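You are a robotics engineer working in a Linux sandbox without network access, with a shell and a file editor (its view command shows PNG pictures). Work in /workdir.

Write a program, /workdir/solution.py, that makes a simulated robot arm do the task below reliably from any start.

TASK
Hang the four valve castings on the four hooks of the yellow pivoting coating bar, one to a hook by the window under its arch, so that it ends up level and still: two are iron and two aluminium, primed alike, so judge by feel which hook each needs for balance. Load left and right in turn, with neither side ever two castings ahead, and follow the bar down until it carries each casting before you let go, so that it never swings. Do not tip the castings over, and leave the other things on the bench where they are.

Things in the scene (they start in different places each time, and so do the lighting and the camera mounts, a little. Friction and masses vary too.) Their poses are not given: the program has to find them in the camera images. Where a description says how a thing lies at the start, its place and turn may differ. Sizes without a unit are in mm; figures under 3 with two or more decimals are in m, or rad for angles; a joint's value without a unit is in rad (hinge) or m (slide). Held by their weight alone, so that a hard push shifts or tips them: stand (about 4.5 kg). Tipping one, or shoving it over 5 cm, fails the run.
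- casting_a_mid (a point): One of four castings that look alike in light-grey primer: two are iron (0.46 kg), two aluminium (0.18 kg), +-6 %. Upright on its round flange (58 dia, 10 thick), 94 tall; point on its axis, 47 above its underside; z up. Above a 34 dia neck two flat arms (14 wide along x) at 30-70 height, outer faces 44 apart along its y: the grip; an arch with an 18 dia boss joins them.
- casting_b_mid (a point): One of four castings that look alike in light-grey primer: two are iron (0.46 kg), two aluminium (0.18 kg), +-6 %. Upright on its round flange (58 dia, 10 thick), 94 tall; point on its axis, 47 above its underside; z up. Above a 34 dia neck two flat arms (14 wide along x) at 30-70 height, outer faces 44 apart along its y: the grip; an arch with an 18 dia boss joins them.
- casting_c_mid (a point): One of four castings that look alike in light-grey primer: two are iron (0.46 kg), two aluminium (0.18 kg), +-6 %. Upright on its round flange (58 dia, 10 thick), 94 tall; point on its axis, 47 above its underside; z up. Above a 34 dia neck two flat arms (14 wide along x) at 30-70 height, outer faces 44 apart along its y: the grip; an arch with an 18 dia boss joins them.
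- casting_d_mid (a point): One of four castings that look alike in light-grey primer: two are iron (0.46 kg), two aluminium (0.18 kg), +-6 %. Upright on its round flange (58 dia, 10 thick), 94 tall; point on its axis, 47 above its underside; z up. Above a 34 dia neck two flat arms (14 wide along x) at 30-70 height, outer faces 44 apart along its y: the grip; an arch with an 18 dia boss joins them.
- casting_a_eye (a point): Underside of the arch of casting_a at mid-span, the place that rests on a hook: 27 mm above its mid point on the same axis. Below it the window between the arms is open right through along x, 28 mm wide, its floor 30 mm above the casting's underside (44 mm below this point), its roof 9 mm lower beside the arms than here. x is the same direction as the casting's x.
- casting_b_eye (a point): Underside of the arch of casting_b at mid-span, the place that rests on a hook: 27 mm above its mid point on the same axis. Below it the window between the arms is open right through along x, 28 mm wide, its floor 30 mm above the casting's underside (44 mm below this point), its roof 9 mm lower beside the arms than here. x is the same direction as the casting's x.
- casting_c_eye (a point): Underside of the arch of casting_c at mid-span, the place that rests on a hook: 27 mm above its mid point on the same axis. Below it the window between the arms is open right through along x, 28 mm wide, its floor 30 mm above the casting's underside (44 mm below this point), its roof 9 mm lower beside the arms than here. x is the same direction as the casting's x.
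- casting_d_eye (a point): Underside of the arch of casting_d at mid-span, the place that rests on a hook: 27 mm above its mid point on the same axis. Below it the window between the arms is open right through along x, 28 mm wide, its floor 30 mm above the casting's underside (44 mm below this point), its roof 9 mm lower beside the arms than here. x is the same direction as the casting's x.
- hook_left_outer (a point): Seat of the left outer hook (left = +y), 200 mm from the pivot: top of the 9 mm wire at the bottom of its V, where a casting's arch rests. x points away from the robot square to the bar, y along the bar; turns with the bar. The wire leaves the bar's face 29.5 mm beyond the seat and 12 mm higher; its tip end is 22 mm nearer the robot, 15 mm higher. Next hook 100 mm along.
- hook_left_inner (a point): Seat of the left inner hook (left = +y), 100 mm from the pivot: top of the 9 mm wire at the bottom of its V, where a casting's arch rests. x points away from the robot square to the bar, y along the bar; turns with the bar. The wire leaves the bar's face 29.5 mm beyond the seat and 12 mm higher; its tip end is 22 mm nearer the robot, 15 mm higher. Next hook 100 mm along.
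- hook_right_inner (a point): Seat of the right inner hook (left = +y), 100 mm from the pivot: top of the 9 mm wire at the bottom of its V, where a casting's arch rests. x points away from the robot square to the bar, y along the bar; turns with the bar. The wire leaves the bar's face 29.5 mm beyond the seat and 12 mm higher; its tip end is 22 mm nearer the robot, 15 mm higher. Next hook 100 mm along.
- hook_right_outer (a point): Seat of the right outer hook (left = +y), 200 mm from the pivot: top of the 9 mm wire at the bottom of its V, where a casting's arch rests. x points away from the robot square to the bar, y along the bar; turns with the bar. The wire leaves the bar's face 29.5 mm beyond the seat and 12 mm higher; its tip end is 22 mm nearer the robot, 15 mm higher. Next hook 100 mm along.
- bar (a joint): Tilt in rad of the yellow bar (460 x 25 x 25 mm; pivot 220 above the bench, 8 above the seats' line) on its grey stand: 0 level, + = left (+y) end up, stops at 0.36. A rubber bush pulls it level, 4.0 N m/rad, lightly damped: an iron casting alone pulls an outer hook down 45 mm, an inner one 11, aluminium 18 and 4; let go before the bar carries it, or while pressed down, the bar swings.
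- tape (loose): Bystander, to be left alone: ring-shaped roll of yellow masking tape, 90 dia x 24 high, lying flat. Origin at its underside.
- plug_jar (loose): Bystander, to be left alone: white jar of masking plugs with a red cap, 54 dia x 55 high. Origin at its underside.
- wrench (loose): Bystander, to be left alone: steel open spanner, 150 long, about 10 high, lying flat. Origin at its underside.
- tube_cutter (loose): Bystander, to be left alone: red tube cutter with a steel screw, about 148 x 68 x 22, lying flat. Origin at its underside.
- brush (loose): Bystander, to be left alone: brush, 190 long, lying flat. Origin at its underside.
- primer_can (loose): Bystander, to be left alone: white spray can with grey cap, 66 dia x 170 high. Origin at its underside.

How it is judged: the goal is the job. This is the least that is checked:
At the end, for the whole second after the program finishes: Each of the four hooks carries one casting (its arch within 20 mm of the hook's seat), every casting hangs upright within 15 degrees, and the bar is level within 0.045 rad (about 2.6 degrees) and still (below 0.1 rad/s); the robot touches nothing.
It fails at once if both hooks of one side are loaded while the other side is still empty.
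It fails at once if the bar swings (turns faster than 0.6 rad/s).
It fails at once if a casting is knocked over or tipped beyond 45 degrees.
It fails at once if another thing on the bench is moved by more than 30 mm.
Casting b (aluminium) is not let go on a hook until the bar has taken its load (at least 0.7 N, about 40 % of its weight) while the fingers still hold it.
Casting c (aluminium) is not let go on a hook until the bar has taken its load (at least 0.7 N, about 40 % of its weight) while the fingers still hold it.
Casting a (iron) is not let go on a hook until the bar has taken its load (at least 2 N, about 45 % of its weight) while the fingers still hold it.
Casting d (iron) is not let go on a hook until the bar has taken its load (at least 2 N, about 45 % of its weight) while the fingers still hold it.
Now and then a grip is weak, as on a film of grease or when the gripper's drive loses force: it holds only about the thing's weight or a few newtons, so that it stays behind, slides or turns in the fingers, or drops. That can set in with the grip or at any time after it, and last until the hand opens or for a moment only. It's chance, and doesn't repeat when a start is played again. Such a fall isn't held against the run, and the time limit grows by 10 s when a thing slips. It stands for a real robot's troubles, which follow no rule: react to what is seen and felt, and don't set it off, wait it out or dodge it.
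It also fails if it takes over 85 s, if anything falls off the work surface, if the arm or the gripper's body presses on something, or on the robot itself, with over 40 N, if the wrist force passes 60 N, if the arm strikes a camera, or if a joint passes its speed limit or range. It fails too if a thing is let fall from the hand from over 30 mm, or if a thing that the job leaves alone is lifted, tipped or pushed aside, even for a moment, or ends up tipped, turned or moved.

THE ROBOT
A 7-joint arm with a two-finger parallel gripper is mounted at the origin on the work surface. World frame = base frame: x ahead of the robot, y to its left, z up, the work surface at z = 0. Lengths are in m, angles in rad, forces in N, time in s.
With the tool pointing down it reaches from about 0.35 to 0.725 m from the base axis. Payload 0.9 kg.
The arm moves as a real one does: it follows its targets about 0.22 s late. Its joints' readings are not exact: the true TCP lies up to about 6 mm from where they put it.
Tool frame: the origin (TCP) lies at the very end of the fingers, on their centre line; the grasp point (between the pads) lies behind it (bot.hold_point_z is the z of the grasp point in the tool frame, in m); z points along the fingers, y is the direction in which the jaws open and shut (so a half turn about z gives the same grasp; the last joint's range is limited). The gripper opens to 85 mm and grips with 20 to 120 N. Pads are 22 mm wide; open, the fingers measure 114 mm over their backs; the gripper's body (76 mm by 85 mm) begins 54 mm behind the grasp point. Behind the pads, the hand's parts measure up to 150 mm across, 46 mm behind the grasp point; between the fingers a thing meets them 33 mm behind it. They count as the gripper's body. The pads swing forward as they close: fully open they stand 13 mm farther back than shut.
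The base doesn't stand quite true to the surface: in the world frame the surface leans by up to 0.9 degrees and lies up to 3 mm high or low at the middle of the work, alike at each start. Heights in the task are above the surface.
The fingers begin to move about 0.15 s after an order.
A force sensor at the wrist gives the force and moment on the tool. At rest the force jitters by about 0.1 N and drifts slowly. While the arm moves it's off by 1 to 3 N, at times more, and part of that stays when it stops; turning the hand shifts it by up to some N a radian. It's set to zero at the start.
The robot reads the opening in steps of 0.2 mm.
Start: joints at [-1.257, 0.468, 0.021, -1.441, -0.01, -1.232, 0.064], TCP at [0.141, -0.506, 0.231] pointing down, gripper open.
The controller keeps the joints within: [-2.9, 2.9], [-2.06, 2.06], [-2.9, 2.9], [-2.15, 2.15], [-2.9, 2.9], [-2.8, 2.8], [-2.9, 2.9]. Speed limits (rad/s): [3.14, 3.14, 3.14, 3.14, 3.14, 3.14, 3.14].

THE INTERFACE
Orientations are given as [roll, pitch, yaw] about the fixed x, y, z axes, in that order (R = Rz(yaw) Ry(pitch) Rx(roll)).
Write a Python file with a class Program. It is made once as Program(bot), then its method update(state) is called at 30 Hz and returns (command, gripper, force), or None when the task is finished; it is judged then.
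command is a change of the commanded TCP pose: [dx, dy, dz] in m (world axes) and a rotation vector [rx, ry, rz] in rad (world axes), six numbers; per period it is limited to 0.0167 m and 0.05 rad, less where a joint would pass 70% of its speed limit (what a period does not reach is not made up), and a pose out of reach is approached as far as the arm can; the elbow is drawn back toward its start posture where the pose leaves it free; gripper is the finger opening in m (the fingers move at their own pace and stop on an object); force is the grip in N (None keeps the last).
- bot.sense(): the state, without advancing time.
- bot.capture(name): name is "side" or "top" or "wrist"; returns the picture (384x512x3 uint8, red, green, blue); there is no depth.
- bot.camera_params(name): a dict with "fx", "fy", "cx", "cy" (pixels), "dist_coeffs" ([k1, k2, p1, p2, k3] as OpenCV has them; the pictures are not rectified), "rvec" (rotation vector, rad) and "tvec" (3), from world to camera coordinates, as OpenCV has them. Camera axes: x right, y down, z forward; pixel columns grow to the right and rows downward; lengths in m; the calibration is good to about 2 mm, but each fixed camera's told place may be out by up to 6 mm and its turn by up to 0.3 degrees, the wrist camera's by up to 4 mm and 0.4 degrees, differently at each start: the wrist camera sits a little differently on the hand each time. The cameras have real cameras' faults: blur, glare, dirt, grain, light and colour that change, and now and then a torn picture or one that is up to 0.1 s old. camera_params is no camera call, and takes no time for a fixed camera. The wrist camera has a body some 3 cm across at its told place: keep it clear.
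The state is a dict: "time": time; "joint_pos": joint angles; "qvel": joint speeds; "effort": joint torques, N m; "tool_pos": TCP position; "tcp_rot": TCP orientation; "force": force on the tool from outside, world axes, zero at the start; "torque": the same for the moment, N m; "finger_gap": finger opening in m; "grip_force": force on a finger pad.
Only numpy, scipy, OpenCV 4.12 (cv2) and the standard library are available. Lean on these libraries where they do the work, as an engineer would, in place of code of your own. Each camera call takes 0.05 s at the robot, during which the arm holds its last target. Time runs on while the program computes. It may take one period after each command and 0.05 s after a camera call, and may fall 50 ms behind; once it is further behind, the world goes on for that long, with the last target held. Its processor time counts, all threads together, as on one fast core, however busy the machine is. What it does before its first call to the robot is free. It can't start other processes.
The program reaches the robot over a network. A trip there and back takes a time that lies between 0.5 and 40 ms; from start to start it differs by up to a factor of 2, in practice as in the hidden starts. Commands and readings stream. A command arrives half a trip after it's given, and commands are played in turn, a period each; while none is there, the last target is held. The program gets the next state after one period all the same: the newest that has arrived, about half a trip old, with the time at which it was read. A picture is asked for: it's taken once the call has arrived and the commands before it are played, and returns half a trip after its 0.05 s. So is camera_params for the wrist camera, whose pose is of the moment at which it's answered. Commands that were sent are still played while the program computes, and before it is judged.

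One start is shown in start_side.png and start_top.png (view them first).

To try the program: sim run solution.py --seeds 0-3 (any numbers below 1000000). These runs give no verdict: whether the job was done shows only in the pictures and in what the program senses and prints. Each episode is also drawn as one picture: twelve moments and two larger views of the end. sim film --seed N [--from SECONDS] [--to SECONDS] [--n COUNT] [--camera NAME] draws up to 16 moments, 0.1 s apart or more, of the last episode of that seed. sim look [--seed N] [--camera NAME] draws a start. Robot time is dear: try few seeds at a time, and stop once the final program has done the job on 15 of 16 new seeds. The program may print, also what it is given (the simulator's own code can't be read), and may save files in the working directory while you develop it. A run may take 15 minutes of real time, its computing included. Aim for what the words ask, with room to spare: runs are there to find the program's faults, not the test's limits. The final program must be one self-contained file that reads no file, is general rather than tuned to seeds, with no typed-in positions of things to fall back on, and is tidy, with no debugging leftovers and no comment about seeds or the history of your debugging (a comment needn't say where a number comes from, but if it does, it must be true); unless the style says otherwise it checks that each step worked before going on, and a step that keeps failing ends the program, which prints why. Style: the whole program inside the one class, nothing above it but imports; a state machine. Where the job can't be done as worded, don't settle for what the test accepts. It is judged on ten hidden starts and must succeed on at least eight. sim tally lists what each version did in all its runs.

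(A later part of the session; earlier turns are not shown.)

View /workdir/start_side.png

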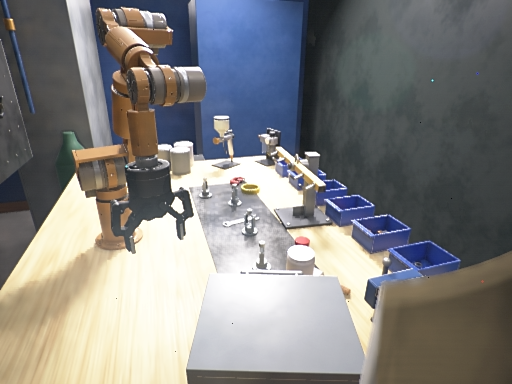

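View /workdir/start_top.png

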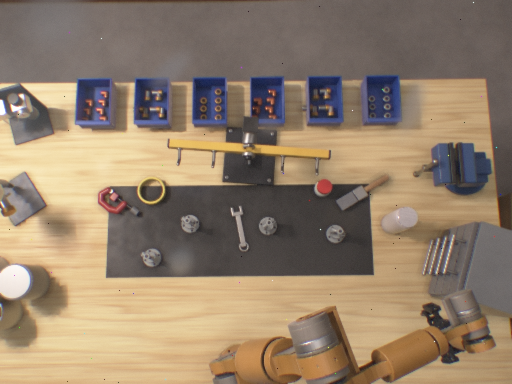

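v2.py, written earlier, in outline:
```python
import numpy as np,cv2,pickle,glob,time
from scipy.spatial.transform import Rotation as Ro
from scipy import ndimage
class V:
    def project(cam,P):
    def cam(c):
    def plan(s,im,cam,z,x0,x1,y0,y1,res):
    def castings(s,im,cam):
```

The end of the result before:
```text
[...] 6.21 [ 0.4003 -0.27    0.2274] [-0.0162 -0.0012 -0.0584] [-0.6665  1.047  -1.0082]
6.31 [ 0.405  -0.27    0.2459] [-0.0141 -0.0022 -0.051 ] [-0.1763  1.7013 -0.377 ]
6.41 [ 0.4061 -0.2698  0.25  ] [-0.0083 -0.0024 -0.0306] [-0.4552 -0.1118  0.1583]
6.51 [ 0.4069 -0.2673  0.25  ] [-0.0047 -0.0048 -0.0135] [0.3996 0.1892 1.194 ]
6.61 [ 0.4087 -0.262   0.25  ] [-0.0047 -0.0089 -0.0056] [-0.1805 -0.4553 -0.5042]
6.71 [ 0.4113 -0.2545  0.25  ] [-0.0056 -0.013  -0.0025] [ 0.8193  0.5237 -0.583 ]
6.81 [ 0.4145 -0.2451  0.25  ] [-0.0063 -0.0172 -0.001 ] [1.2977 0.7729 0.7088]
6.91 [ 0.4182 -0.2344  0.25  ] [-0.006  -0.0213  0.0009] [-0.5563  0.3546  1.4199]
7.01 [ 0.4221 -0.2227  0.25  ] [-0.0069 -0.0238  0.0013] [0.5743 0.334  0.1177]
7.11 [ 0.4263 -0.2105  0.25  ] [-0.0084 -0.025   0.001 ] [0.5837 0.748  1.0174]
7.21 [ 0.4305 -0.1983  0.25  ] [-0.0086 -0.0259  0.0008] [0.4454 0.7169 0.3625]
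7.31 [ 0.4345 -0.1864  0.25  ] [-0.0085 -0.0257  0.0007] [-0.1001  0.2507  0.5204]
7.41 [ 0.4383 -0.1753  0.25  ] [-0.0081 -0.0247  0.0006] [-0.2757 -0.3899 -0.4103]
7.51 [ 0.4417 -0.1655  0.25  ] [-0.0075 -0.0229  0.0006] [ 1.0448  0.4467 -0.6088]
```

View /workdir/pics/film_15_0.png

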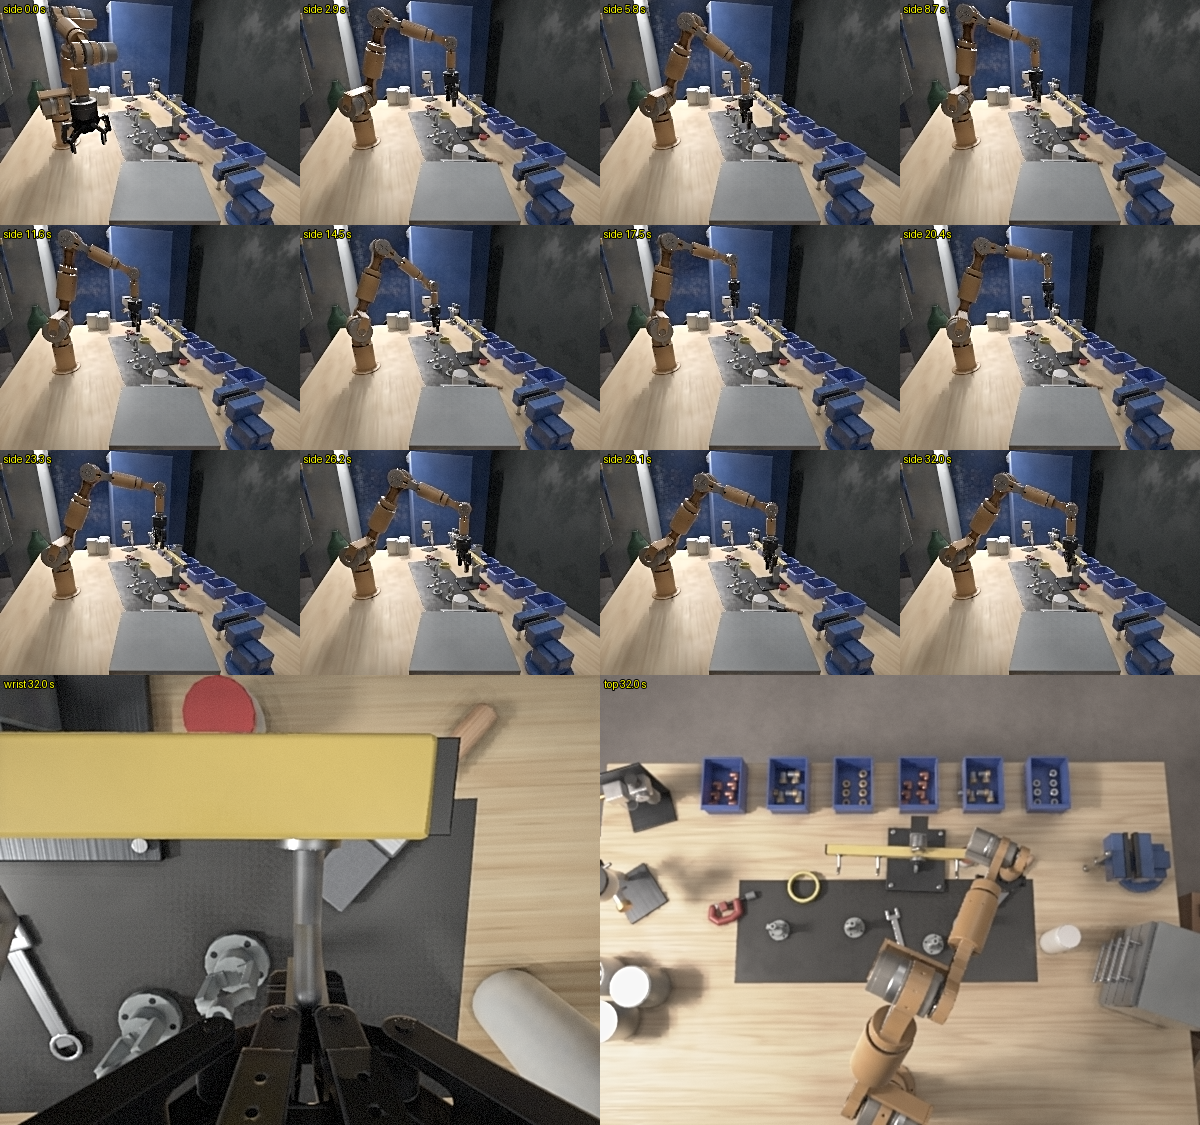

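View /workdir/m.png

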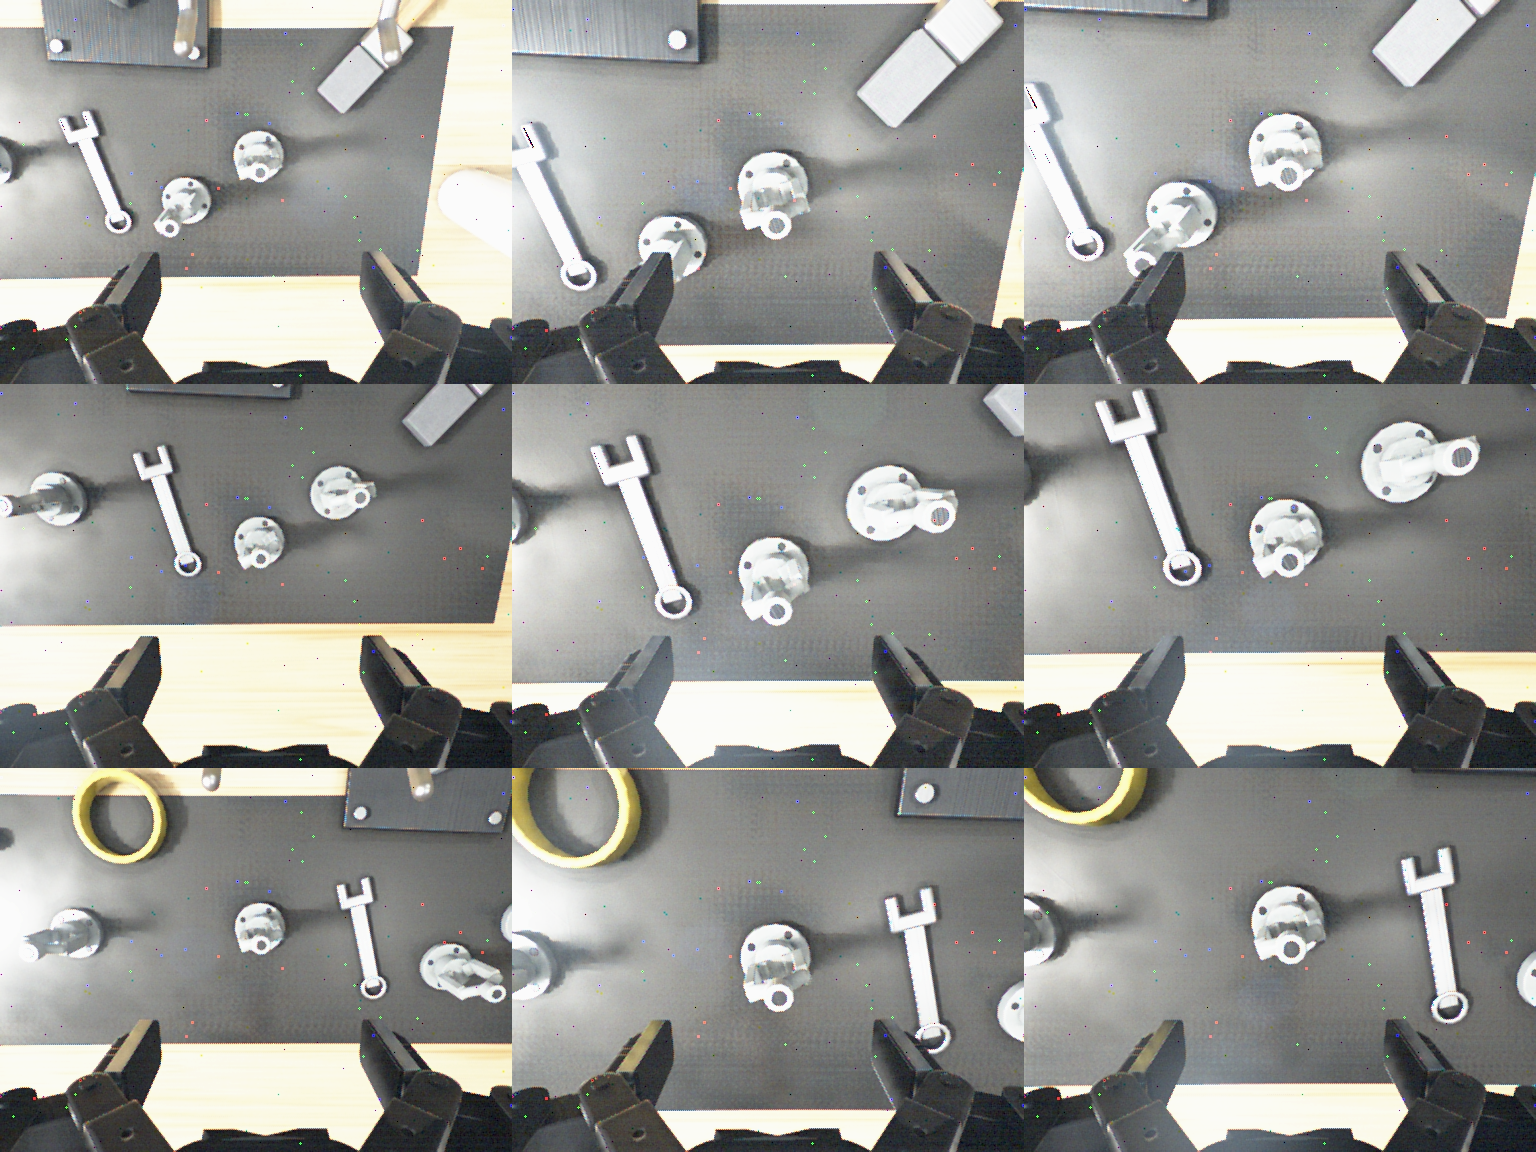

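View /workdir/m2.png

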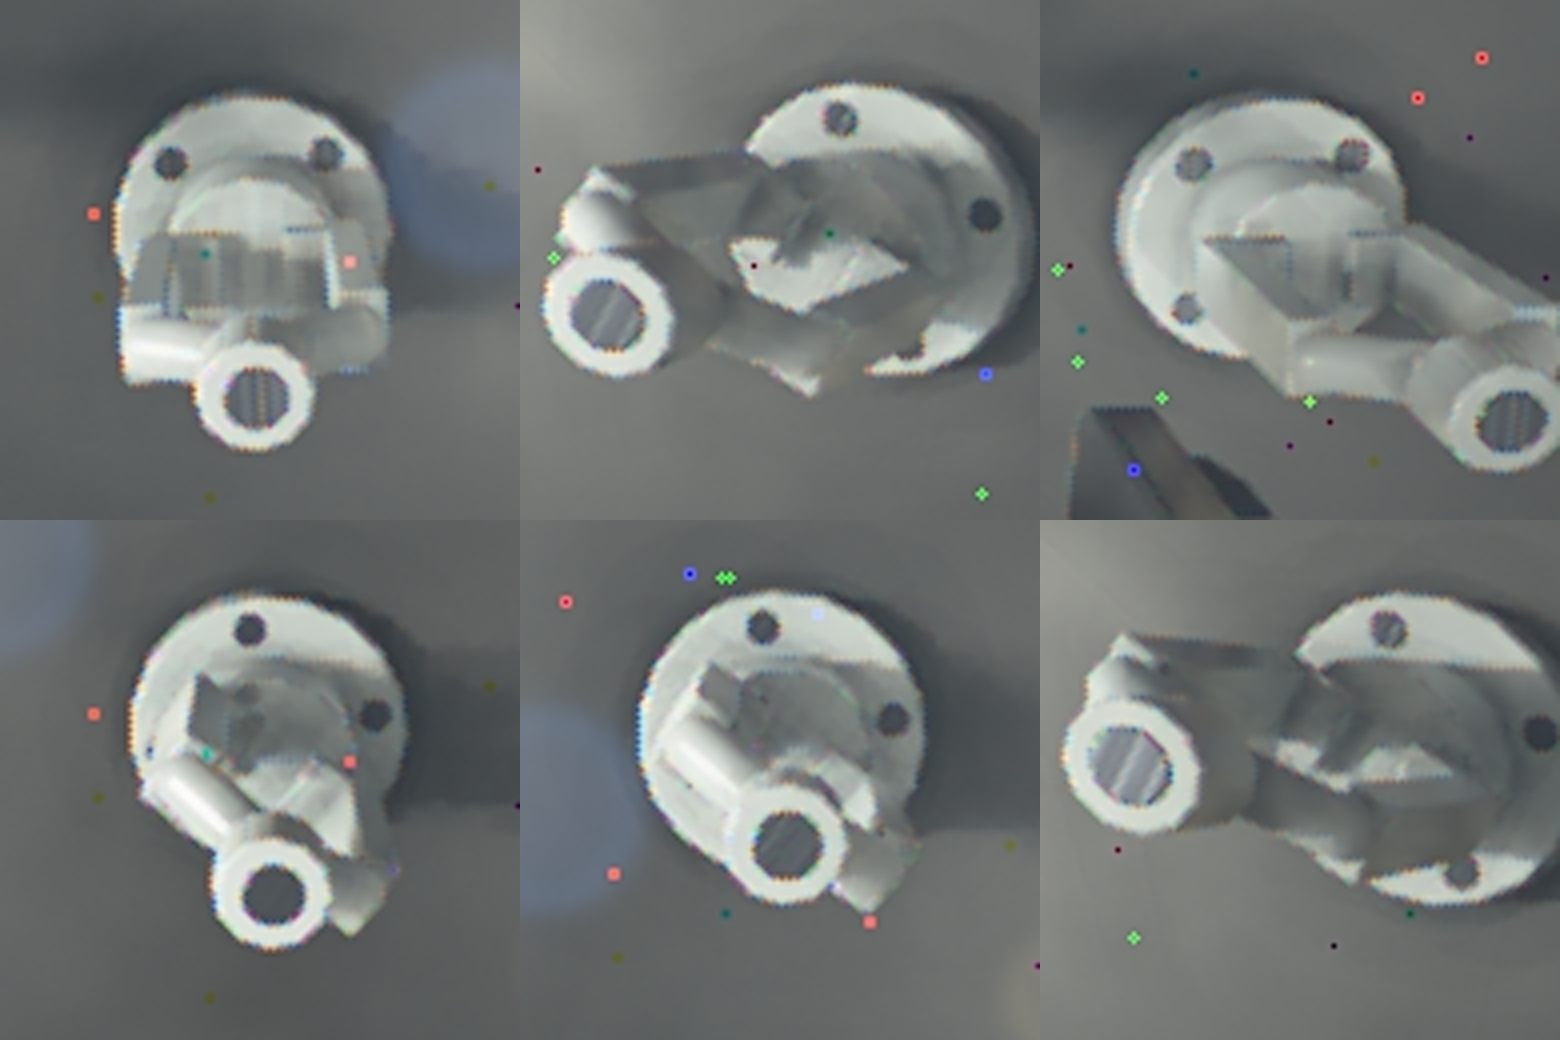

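```bash
cd /workdir; mkdir -p tops; time (for s in $(seq 100 159); do f=$(sim look --seed $s --camera top | awk '{print $2}'); mv $f tops/$s.png; done); python3 - <<'E'
import pickle,glob,numpy as np,cv2
from scipy.spatial.transform import Rotation as Ro
np.set_printoptions(precision=4,suppress=True,linewidth=170)
ims=[]
for f in sorted(glob.glob('d/start*')):
    d=pickle.load(open(f,'rb'));st=d['st'];c=d['wrist'][1]
    R=Ro.from_rotvec(c['rvec']).as_matrix(); pc=-R.T@c['tvec'];Rt=Ro.from_euler('xyz',st['tcp_rot']).as_matrix()
    t=d['top'][1];R2=Ro.from_rotvec(t['rvec']).as_matrix()
    print(Rt.T@(pc-st['tool_pos']),Ro.from_matrix(Rt.T@R.T).as_rotvec(),c['fx'],c['cx'],c['cy'],-R2.T@t['tvec'],t['rvec'],st['finger_gap'])
    ims.append(d['wrist'][0][...,::-1])
cv2.imwrite('m.png',np.vstack([np.hstack(ims[i:i+3]) for i in range(0,12,3)]))
E
```

View /workdir/m.png

```text
[ 0.0744 -0.0013 -0.1424] [-0.2322 -0.2302  1.5588] 338.34666666666664 255.17999999999998 186.59333333333333 [ 0.2635 -0.0016  1.5893] [ 2.1599 -2.1288  0.2093] 0.08536
[ 0.0744 -0.0013 -0.1424] [-0.2322 -0.2303  1.5588] 338.34666666666664 255.17999999999998 186.59333333333333 [ 0.2775 -0.0176  1.5879] [ 2.1698 -2.1202  0.1544] 0.08536
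[ 0.0744 -0.0013 -0.1424] [-0.2322 -0.2302  1.5588] 338.34666666666664 255.17999999999998 186.59333333333333 [ 0.2521 -0.0181  1.5826] [ 2.1106 -2.1537  0.1859] 0.08536
[ 0.0744 -0.0013 -0.1424] [-0.2322 -0.2302  1.5588] 338.34666666666664 255.17999999999998 186.59333333333333 [ 0.2703 -0.0284  1.5607] [ 2.1297 -2.1444  0.1845] 0.08536
[ 0.0744 -0.0013 -0.1424] [-0.2322 -0.2302  1.5588] 338.34666666666664 255.17999999999998 186.59333333333333 [ 0.2547 -0.0304  1.5837] [ 2.1383 -2.1123  0.1768] 0.08536
[ 0.0744 -0.0013 -0.1424] [-0.2322 -0.2302  1.5588] 338.34666666666664 255.17999999999998 186.59333333333333 [ 0.2907 -0.0328  1.5743] [ 2.1553 -2.132   0.1704] 0.08536
[ 0.0744 -0.0013 -0.1424] [-0.2322 -0.2303  1.5588] 338.34666666666664 255.17999999999998 186.59333333333333 [ 0.2638 -0.0069  1.5722] [ 2.1291 -2.1602  0.194 ] 0.08536
[ 0.0744 -0.0013 -0.1424] [-0.2322 -0.2302  1.5588] 338.34666666666664 255.17999999999998 186.59333333333333 [ 0.251  -0.027   1.5654] [ 2.1543 -2.0948  0.1822] 0.08536
[ 0.0744 -0.0013 -0.1424] [-0.2322 -0.2302  1.5588] 338.34666666666664 255.17999999999998 186.59333333333333 [ 0.2834 -0.0097  1.5786] [ 2.1821 -2.1263  0.1946] 0.08536
[ 0.0744 -0.0013 -0.1424] [-0.2322 -0.2302  1.5588] 338.34666666666664 255.17999999999998 186.59333333333333 [ 0.2634 -0.0185  1.5865] [ 2.1048 -2.1612  0.1922] 0.08536
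[ 0.0744 -0.0013 -0.1424] [-0.2322 -0.2302  1.5588] 338.34666666666664 255.17999999999998 186.59333333333333 [ 0.29   -0.0256  1.5907] [ 2.1847 -2.1271  0.1562] 0.08536
[ 0.0744 -0.0013 -0.1424] [-0.2322 -0.2302  1.5588] 338.34666666666664 255.17999999999998 186.59333333333333 [ 0.2601 -0.0259  1.5924] [ 2.1245 -2.1388  0.1691] 0.08536

real	4m2.072s
user	0m2.424s
sys	0m0.704s
```

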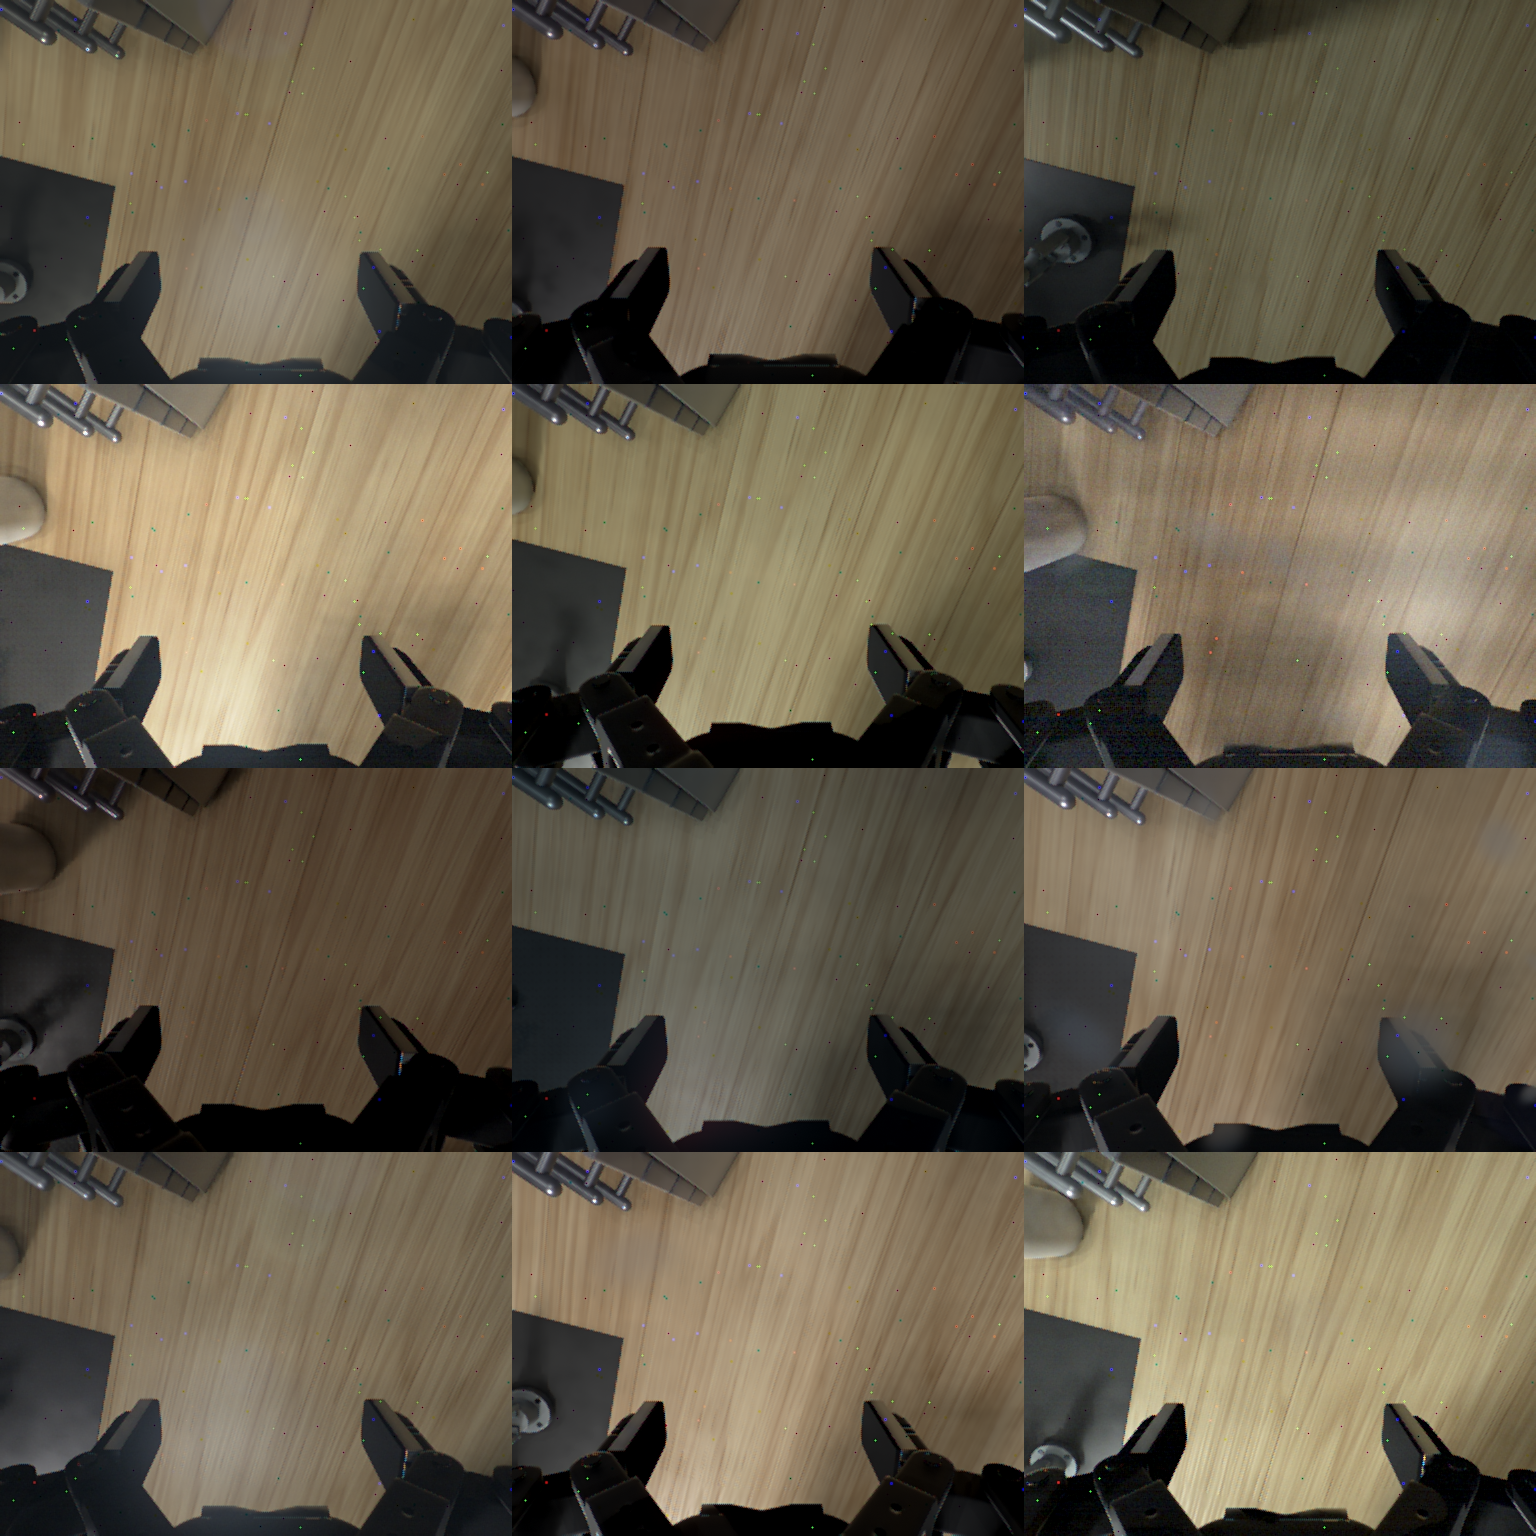

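```bash
cd /workdir; cat > v3.py <<'E'
from v2 import *
class V3(V):
    def castings(s,im,cam):
        res=.0025
        v,P=s.plan(im,cam,.012,.25,.68,-.48,.48,res)
        g=cv2.GaussianBlur(np.log(v.min(2)+15),(0,0),.7)
        dy,dx=np.mgrid[-18:19,-18:19]*res; r=np.hypot(dx,dy)
        sec=((np.arctan2(dy,dx)+np.pi)/(2*np.pi)*12).astype(int)%12
        d=[]
        for k in range(12):
            i=((r<.027)&(r>.018)&(sec==k)).astype('f4'); o=((r>.032)&(r<.040)&(sec==k)).astype('f4')
            d.append(cv2.filter2D(g,-1,i/i.sum()-o/o.sum()))
        d=np.sort(d,0); sc=d[1:7].mean(0)
        disc=(r<.024).astype('f4');m=cv2.filter2D(v,-1,disc/disc.sum())
        sat=(m.max(2)-m.min(2))/m.max(2)
        sc=sc-np.maximum(sat-.22,0)*3
        out=[]
        for k in range(6):
            i,j=np.unravel_index(sc.argmax(),sc.shape); out.append((P[i,j,:2],sc[i,j],sat[i,j])); cv2.circle(sc,(int(j),int(i)),22,-9,-1)
        return out
s=V3();ims=[]
data=[pickle.load(open(f,'rb'))['top'] for f in sorted(glob.glob('d/start*'))]
c0=dict(data[0][1]);c0['rvec']=np.mean([d[1]['rvec'] for d in data],0);c0['tvec']=np.mean([d[1]['tvec'] for d in data],0)
data+=[(cv2.imread(f)[...,::-1].copy(),c0) for f in sorted(glob.glob('tops/*'))]
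np.set_printoptions(precision=3,suppress=True,linewidth=170)
for n,(im,c) in enumerate(data):
    cam=s.cam(c);t=time.time()
    cs=s.castings(im,cam);b=s.bar(im,cam)
    e=np.array([np.cos(b[2]),np.sin(b[2])]);l=np.array([-e[1],e[0]])
    rel=sorted([(int(1000*((b[1]-x[0])@e-.042)),int(1000*(x[0]-b[1])@l),int(1000*np.hypot(*x[0]))) for x in cs[:4]])
    print(n+88,np.array([x[1] for x in cs[2:5]]),b[1],round(b[2],2),rel)
    o=im[...,::-1].copy()
    for x in cs[:4]: cv2.circle(o,tuple(s.project(cam,[*x[0],.02]).round().astype(int).tolist()),12,(0,255,0))
    for e in (b[1]+l*.23,b[1]-l*.23): cv2.circle(o,tuple(s.project(cam,[*e,.228]).round().astype(int).tolist()),2,(0,0,255),-1)
    ims.append(o[120:290,90:410])
cv2.imwrite('m.png',np.vstack([np.hstack(ims[i:i+6]) for i in range(0,72,6)]))
E
python3 v3.py
```

View /workdir/m.png

```text
88 [0.533 0.475 0.217] [ 0.596 -0.065] -0.14 [(91, -104, 474), (104, 148, 483), (119, -229, 486), (212, 292, 464)]
89 [0.572 0.388 0.33 ] [ 0.59  -0.039] 0.04 [(101, -80, 467), (119, 125, 430), (148, -178, 465), (198, 337, 441)]
90 [0.388 0.382 0.177] [0.641 0.035] 0.12 [(119, 105, 482), (128, -130, 500), (129, 313, 541), (291, -329, 482)]
91 [0.503 0.371 0.23 ] [ 0.615 -0.083] -0.03 [(113, -140, 504), (126, 172, 462), (139, 386, 544), (168, -54, 422)]
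92 [0.535 0.396 0.325] [ 0.605 -0.023] -0.17 [(35, -157, 528), (78, 104, 512), (163, 320, 560), (169, -230, 417)]
93 [0.534 0.524 0.195] [0.625 0.022] 0.07 [(136, 72, 450), (152, 271, 498), (153, -61, 438), (180, -274, 500)]
94 [0.378 0.358 0.281] [0.578 0.012] 0.04 [(34, 171, 526), (123, -99, 428), (159, -285, 481), (161, 237, 436)]
95 [0.55  0.389 0.257] [0.612 0.018] 0.25 [(61, 356, 540), (81, -58, 512), (105, 138, 449), (183, -202, 503)]
96 [0.489 0.477 0.301] [0.586 0.051] 0.1 [(128, 196, 459), (136, 111, 423), (148, -171, 434), (166, -307, 491)]
97 [0.522 0.392 0.333] [ 0.624 -0.001] 0.15 [(74, 139, 502), (152, -38, 442), (164, -223, 518), (171, 341, 473)]
98 [0.549 0.424 0.226] [0.627 0.002] -0.19 [(137, -344, 489), (142, -213, 440), (167, 268, 562), (169, 3, 422)]
99 [0.327 0.191 0.144] [0.571 0.018] -0.03 [(97, -187, 455), (117, 116, 437), (159, -262, 431), (220, 323, 474)]
100 [0.572 0.501 0.162] [ 0.619 -0.007] 0.2 [(31, 307, 560), (97, 162, 467), (177, -45, 423), (197, -204, 495)]
101 [0.488 0.375 0.139] [ 0.6   -0.068] 0.04 [(72, 411, 576), (82, 133, 473), (84, -253, 585), (107, -107, 490)]
102 [0.42  0.256 0.184] [0.599 0.068] -0.03 [(103, -318, 505), (120, -138, 437), (152, 62, 430), (187, 226, 483)]
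103 [0.518 0.43  0.293] [ 0.61 -0.04] 0.02 [(80, -43, 494), (96, 362, 564), (134, 207, 460), (201, -208, 447)]
104 [0.44  0.269 0.259] [0.598 0.019] 0.1 [(56, 133, 507), (63, -337, 618), (85, -72, 481), (136, -258, 512)]
105 [0.463 0.337 0.215] [0.663 0.033] -0.01 [(109, 58, 520), (142, -159, 493), (187, 187, 488), (196, -287, 492)]
106 [0.419 0.273 0.249] [ 0.626 -0.017] -0.06 [(96, -77, 489), (121, 119, 483), (163, -261, 483), (278, 345, 477)]
107 [0.57  0.456 0.322] [ 0.66 -0.02] 0.12 [(114, 215, 508), (119, -7, 502), (120, 352, 550), (186, -163, 498)]
108 [0.427 0.344 0.242] [ 0.638 -0.008] -0.11 [(111, 65, 498), (120, -83, 473), (233, -257, 407), (261, 249, 457)]
109 [0.434 0.225 0.224] [ 0.602 -0.006] -0.11 [(48, 265, 604), (87, -320, 536), (105, -153, 460), (106, 163, 503)]
110 [0.48  0.3   0.245] [ 0.618 -0.007] 0.02 [(129, -180, 488), (154, 85, 426), (163, 312, 507), (173, -289, 506)]
111 [0.513 0.476 0.246] [0.602 0.002] 0.15 [(92, 76, 461), (118, -63, 460), (150, 267, 441), (191, -265, 505)]
112 [0.483 0.351 0.232] [0.59  0.082] -0.06 [(80, -129, 461), (139, 57, 438), (183, -368, 437), (191, 249, 507)]
113 [0.516 0.445 0.279] [ 0.59  -0.027] 0.1 [(126, 128, 418), (131, 287, 459), (148, -223, 500), (158, -101, 426)]
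114 [0.487 0.4   0.367] [ 0.667 -0.034] 0.12 [(82, 175, 537), (134, 363, 541), (160, -33, 479), (179, -147, 509)]
115 [0.342 0.26  0.167] [0.64  0.065] 0.17 [(82, 82, 517), (98, 220, 529), (148, -121, 480), (244, -375, 551)]
116 [0.207 0.129 0.115] [0.607 0.052] 0.2 [(38, 276, 563), (82, 71, 480), (142, -145, 472), (216, -271, 486)]
117 [0.539 0.419 0.149] [0.633 0.002] -0.11 [(108, -207, 496), (140, 75, 470), (145, -322, 506), (187, 263, 522)]
118 [0.388 0.264 0.221] [ 0.631 -0.038] -0.06 [(69, 168, 547), (92, -275, 568), (112, -146, 499), (178, 317, 520)]
119 [0.453 0.414 0.25 ] [0.627 0.057] 0.15 [(102, -208, 542), (113, 208, 503), (137, 80, 451), (244, -275, 463)]
120 [0.482 0.435 0.299] [0.606 0.   ] -0.14 [(26, -161, 536), (112, 15, 456), (116, -370, 526), (170, 232, 500)]
121 [0.561 0.374 0.188] [ 0.639 -0.007] 0.04 [(127, -126, 495), (155, 40, 440), (161, -254, 522), (208, 382, 521)]
122 [0.414 0.337 0.194] [0.61  0.019] 0.2 [(89, 144, 472), (117, -56, 469), (145, 248, 439), (219, -216, 466)]
123 [0.432 0.333 0.25 ] [ 0.615 -0.008] -0.03 [(111, 250, 531), (133, 31, 441), (143, -479, 632), (227, -301, 449)]
124 [0.399 0.241 0.197] [ 0.654 -0.048] -0.06 [(159, -287, 541), (177, 77, 442), (184, -133, 452), (200, 291, 501)]
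125 [0.283 0.162 0.135] [ 0.629 -0.015] 0.12 [(44, 143, 537), (128, -311, 605), (135, -101, 484), (145, 352, 507)]
126 [0.463 0.39  0.147] [0.623 0.082] 0.33 [(79, 261, 512), (109, 83, 466), (179, -105, 456), (244, -271, 514)]
127 [0.244 0.231 0.172] [0.594 0.001] 0.04 [(61, -153, 521), (73, 74, 480), (142, -302, 524), (178, 306, 467)]
128 [0.533 0.419 0.241] [ 0.609 -0.006] 0.07 [(70, 99, 497), (87, -100, 500), (149, -206, 487), (170, 349, 495)]
129 [0.529 0.439 0.184] [ 0.575 -0.077] -0.01 [(61, -236, 564), (71, 326, 527), (72, -81, 486), (121, 98, 413)]
130 [0.484 0.42  0.154] [ 0.597 -0.054] -0.11 [(66, -121, 502), (125, -221, 478), (134, 165, 458), (158, 356, 543)]
131 [0.517 0.466 0.265] [ 0.624 -0.008] -0.03 [(49, 142, 554), (147, 224, 495), (149, -133, 448), (184, -342, 515)]
132 [0.491 0.387 0.279] [ 0.608 -0.02 ] 0.12 [(94, 82, 464), (133, -209, 523), (151, -53, 433), (160, 307, 452)]
133 [0.515 0.429 0.227] [ 0.628 -0.022] -0.09 [(131, 84, 468), (140, -104, 451), (174, -282, 481), (281, 277, 434)]
134 [0.451 0.397 0.242] [ 0.646 -0.004] 0.15 [(146, 181, 456), (176, -120, 473), (177, 312, 469), (207, -226, 507)]
135 [0.473 0.448 0.245] [0.585 0.027] 0.1 [(89, 126, 464), (105, -120, 462), (124, 257, 477), (206, -284, 460)]
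136 [0.572 0.421 0.182] [ 0.59  -0.037] 0.07 [(19, 382, 606), (76, -39, 482), (79, 128, 467), (136, -288, 548)]
137 [0.366 0.262 0.212] [ 0.649 -0.057] -0.14 [(128, 71, 491), (156, -106, 457), (172, -227, 477), (174, 340, 573)]
138 [0.55  0.446 0.28 ] [0.597 0.03 ] 0.31 [(61, 336, 510), (77, 168, 459), (105, -43, 473), (201, -175, 467)]
139 [0.519 0.439 0.098] [0.615 0.042] -0.01 [(95, -58, 477), (143, -276, 486), (148, 71, 440), (160, 258, 513)]
140 [0.412 0.386 0.288] [0.609 0.026] 0.1 [(55, 151, 524), (93, -81, 487), (98, 283, 531), (151, -273, 515)]
141 [0.508 0.304 0.301] [ 0.62  -0.101] -0.03 [(91, 218, 509), (107, -36, 488), (177, -251, 522), (281, 362, 412)]
142 [0.506 0.468 0.149] [ 0.626 -0.01 ] 0.25 [(47, 355, 547), (102, 91, 464), (106, -42, 500), (190, -265, 569)]
143 [0.53  0.387 0.357] [ 0.622 -0.015] 0.1 [(96, -135, 523), (100, 61, 476), (203, -443, 637), (232, -267, 484)]
144 [0.298 0.285 0.176] [0.611 0.071] 0.02 [(103, -401, 577), (129, -163, 452), (167, 222, 492), (176, -292, 456)]
145 [0.376 0.364 0.15 ] [0.594 0.002] -0.14 [(79, -279, 505), (113, 56, 454), (124, -156, 427), (254, 266, 456)]
146 [0.452 0.436 0.192] [0.623 0.067] -0.03 [(84, -196, 505), (118, 117, 504), (150, -313, 483), (169, 230, 519)]
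147 [0.48  0.354 0.306] [ 0.625 -0.012] 0.12 [(103, -37, 489), (112, 263, 496), (133, 149, 447), (201, -300, 540)]
148 [0.418 0.367 0.349] [0.567 0.046] 0.17 [(107, 98, 419), (115, -506, 693), (175, -188, 423), (227, -308, 468)]
149 [0.464 0.369 0.227] [ 0.619 -0.031] 0.04 [(74, 79, 501), (101, 262, 516), (131, -96, 469), (146, -215, 508)]
150 [0.318 0.246 0.154] [0.618 0.002] -0.14 [(74, -272, 529), (114, 67, 480), (146, -118, 424), (184, 241, 506)]
151 [0.34  0.326 0.149] [ 0.599 -0.034] -0.03 [(85, -115, 489), (125, 105, 441), (174, -223, 450), (195, 303, 464)]
152 [0.359 0.155 0.141] [ 0.623 -0.016] 0.15 [(63, 176, 512), (67, -406, 721), (98, -291, 619), (155, 392, 504)]
153 [0.372 0.258 0.238] [0.598 0.023] 0.07 [(45, -383, 649), (121, 70, 437), (137, -83, 431), (166, -312, 511)]
154 [0.546 0.478 0.332] [0.635 0.014] -0.14 [(89, -174, 500), (118, -362, 533), (152, 142, 497), (184, 231, 520)]
155 [0.536 0.295 0.294] [0.604 0.048] 0.15 [(79, 78, 484), (117, 279, 504), (126, -235, 517), (175, -88, 408)]
156 [0.317 0.223 0.139] [ 0.6   -0.015] -0.01 [(81, -104, 489), (91, 120, 479), (205, 334, 479), (210, -322, 480)]
157 [0.547 0.245 0.142] [0.615 0.073] -0.03 [(95, -340, 533), (114, 56, 479), (125, -559, 642), (138, -179, 439)]
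158 [0.325 0.28  0.247] [ 0.612 -0.033] -0.01 [(75, 116, 502), (82, -223, 547), (109, -63, 469), (130, -448, 647)]
159 [0.493 0.409 0.139] [ 0.614 -0.027] 0.07 [(95, 309, 530), (121, -59, 465), (138, 192, 446), (186, -240, 491)]
```

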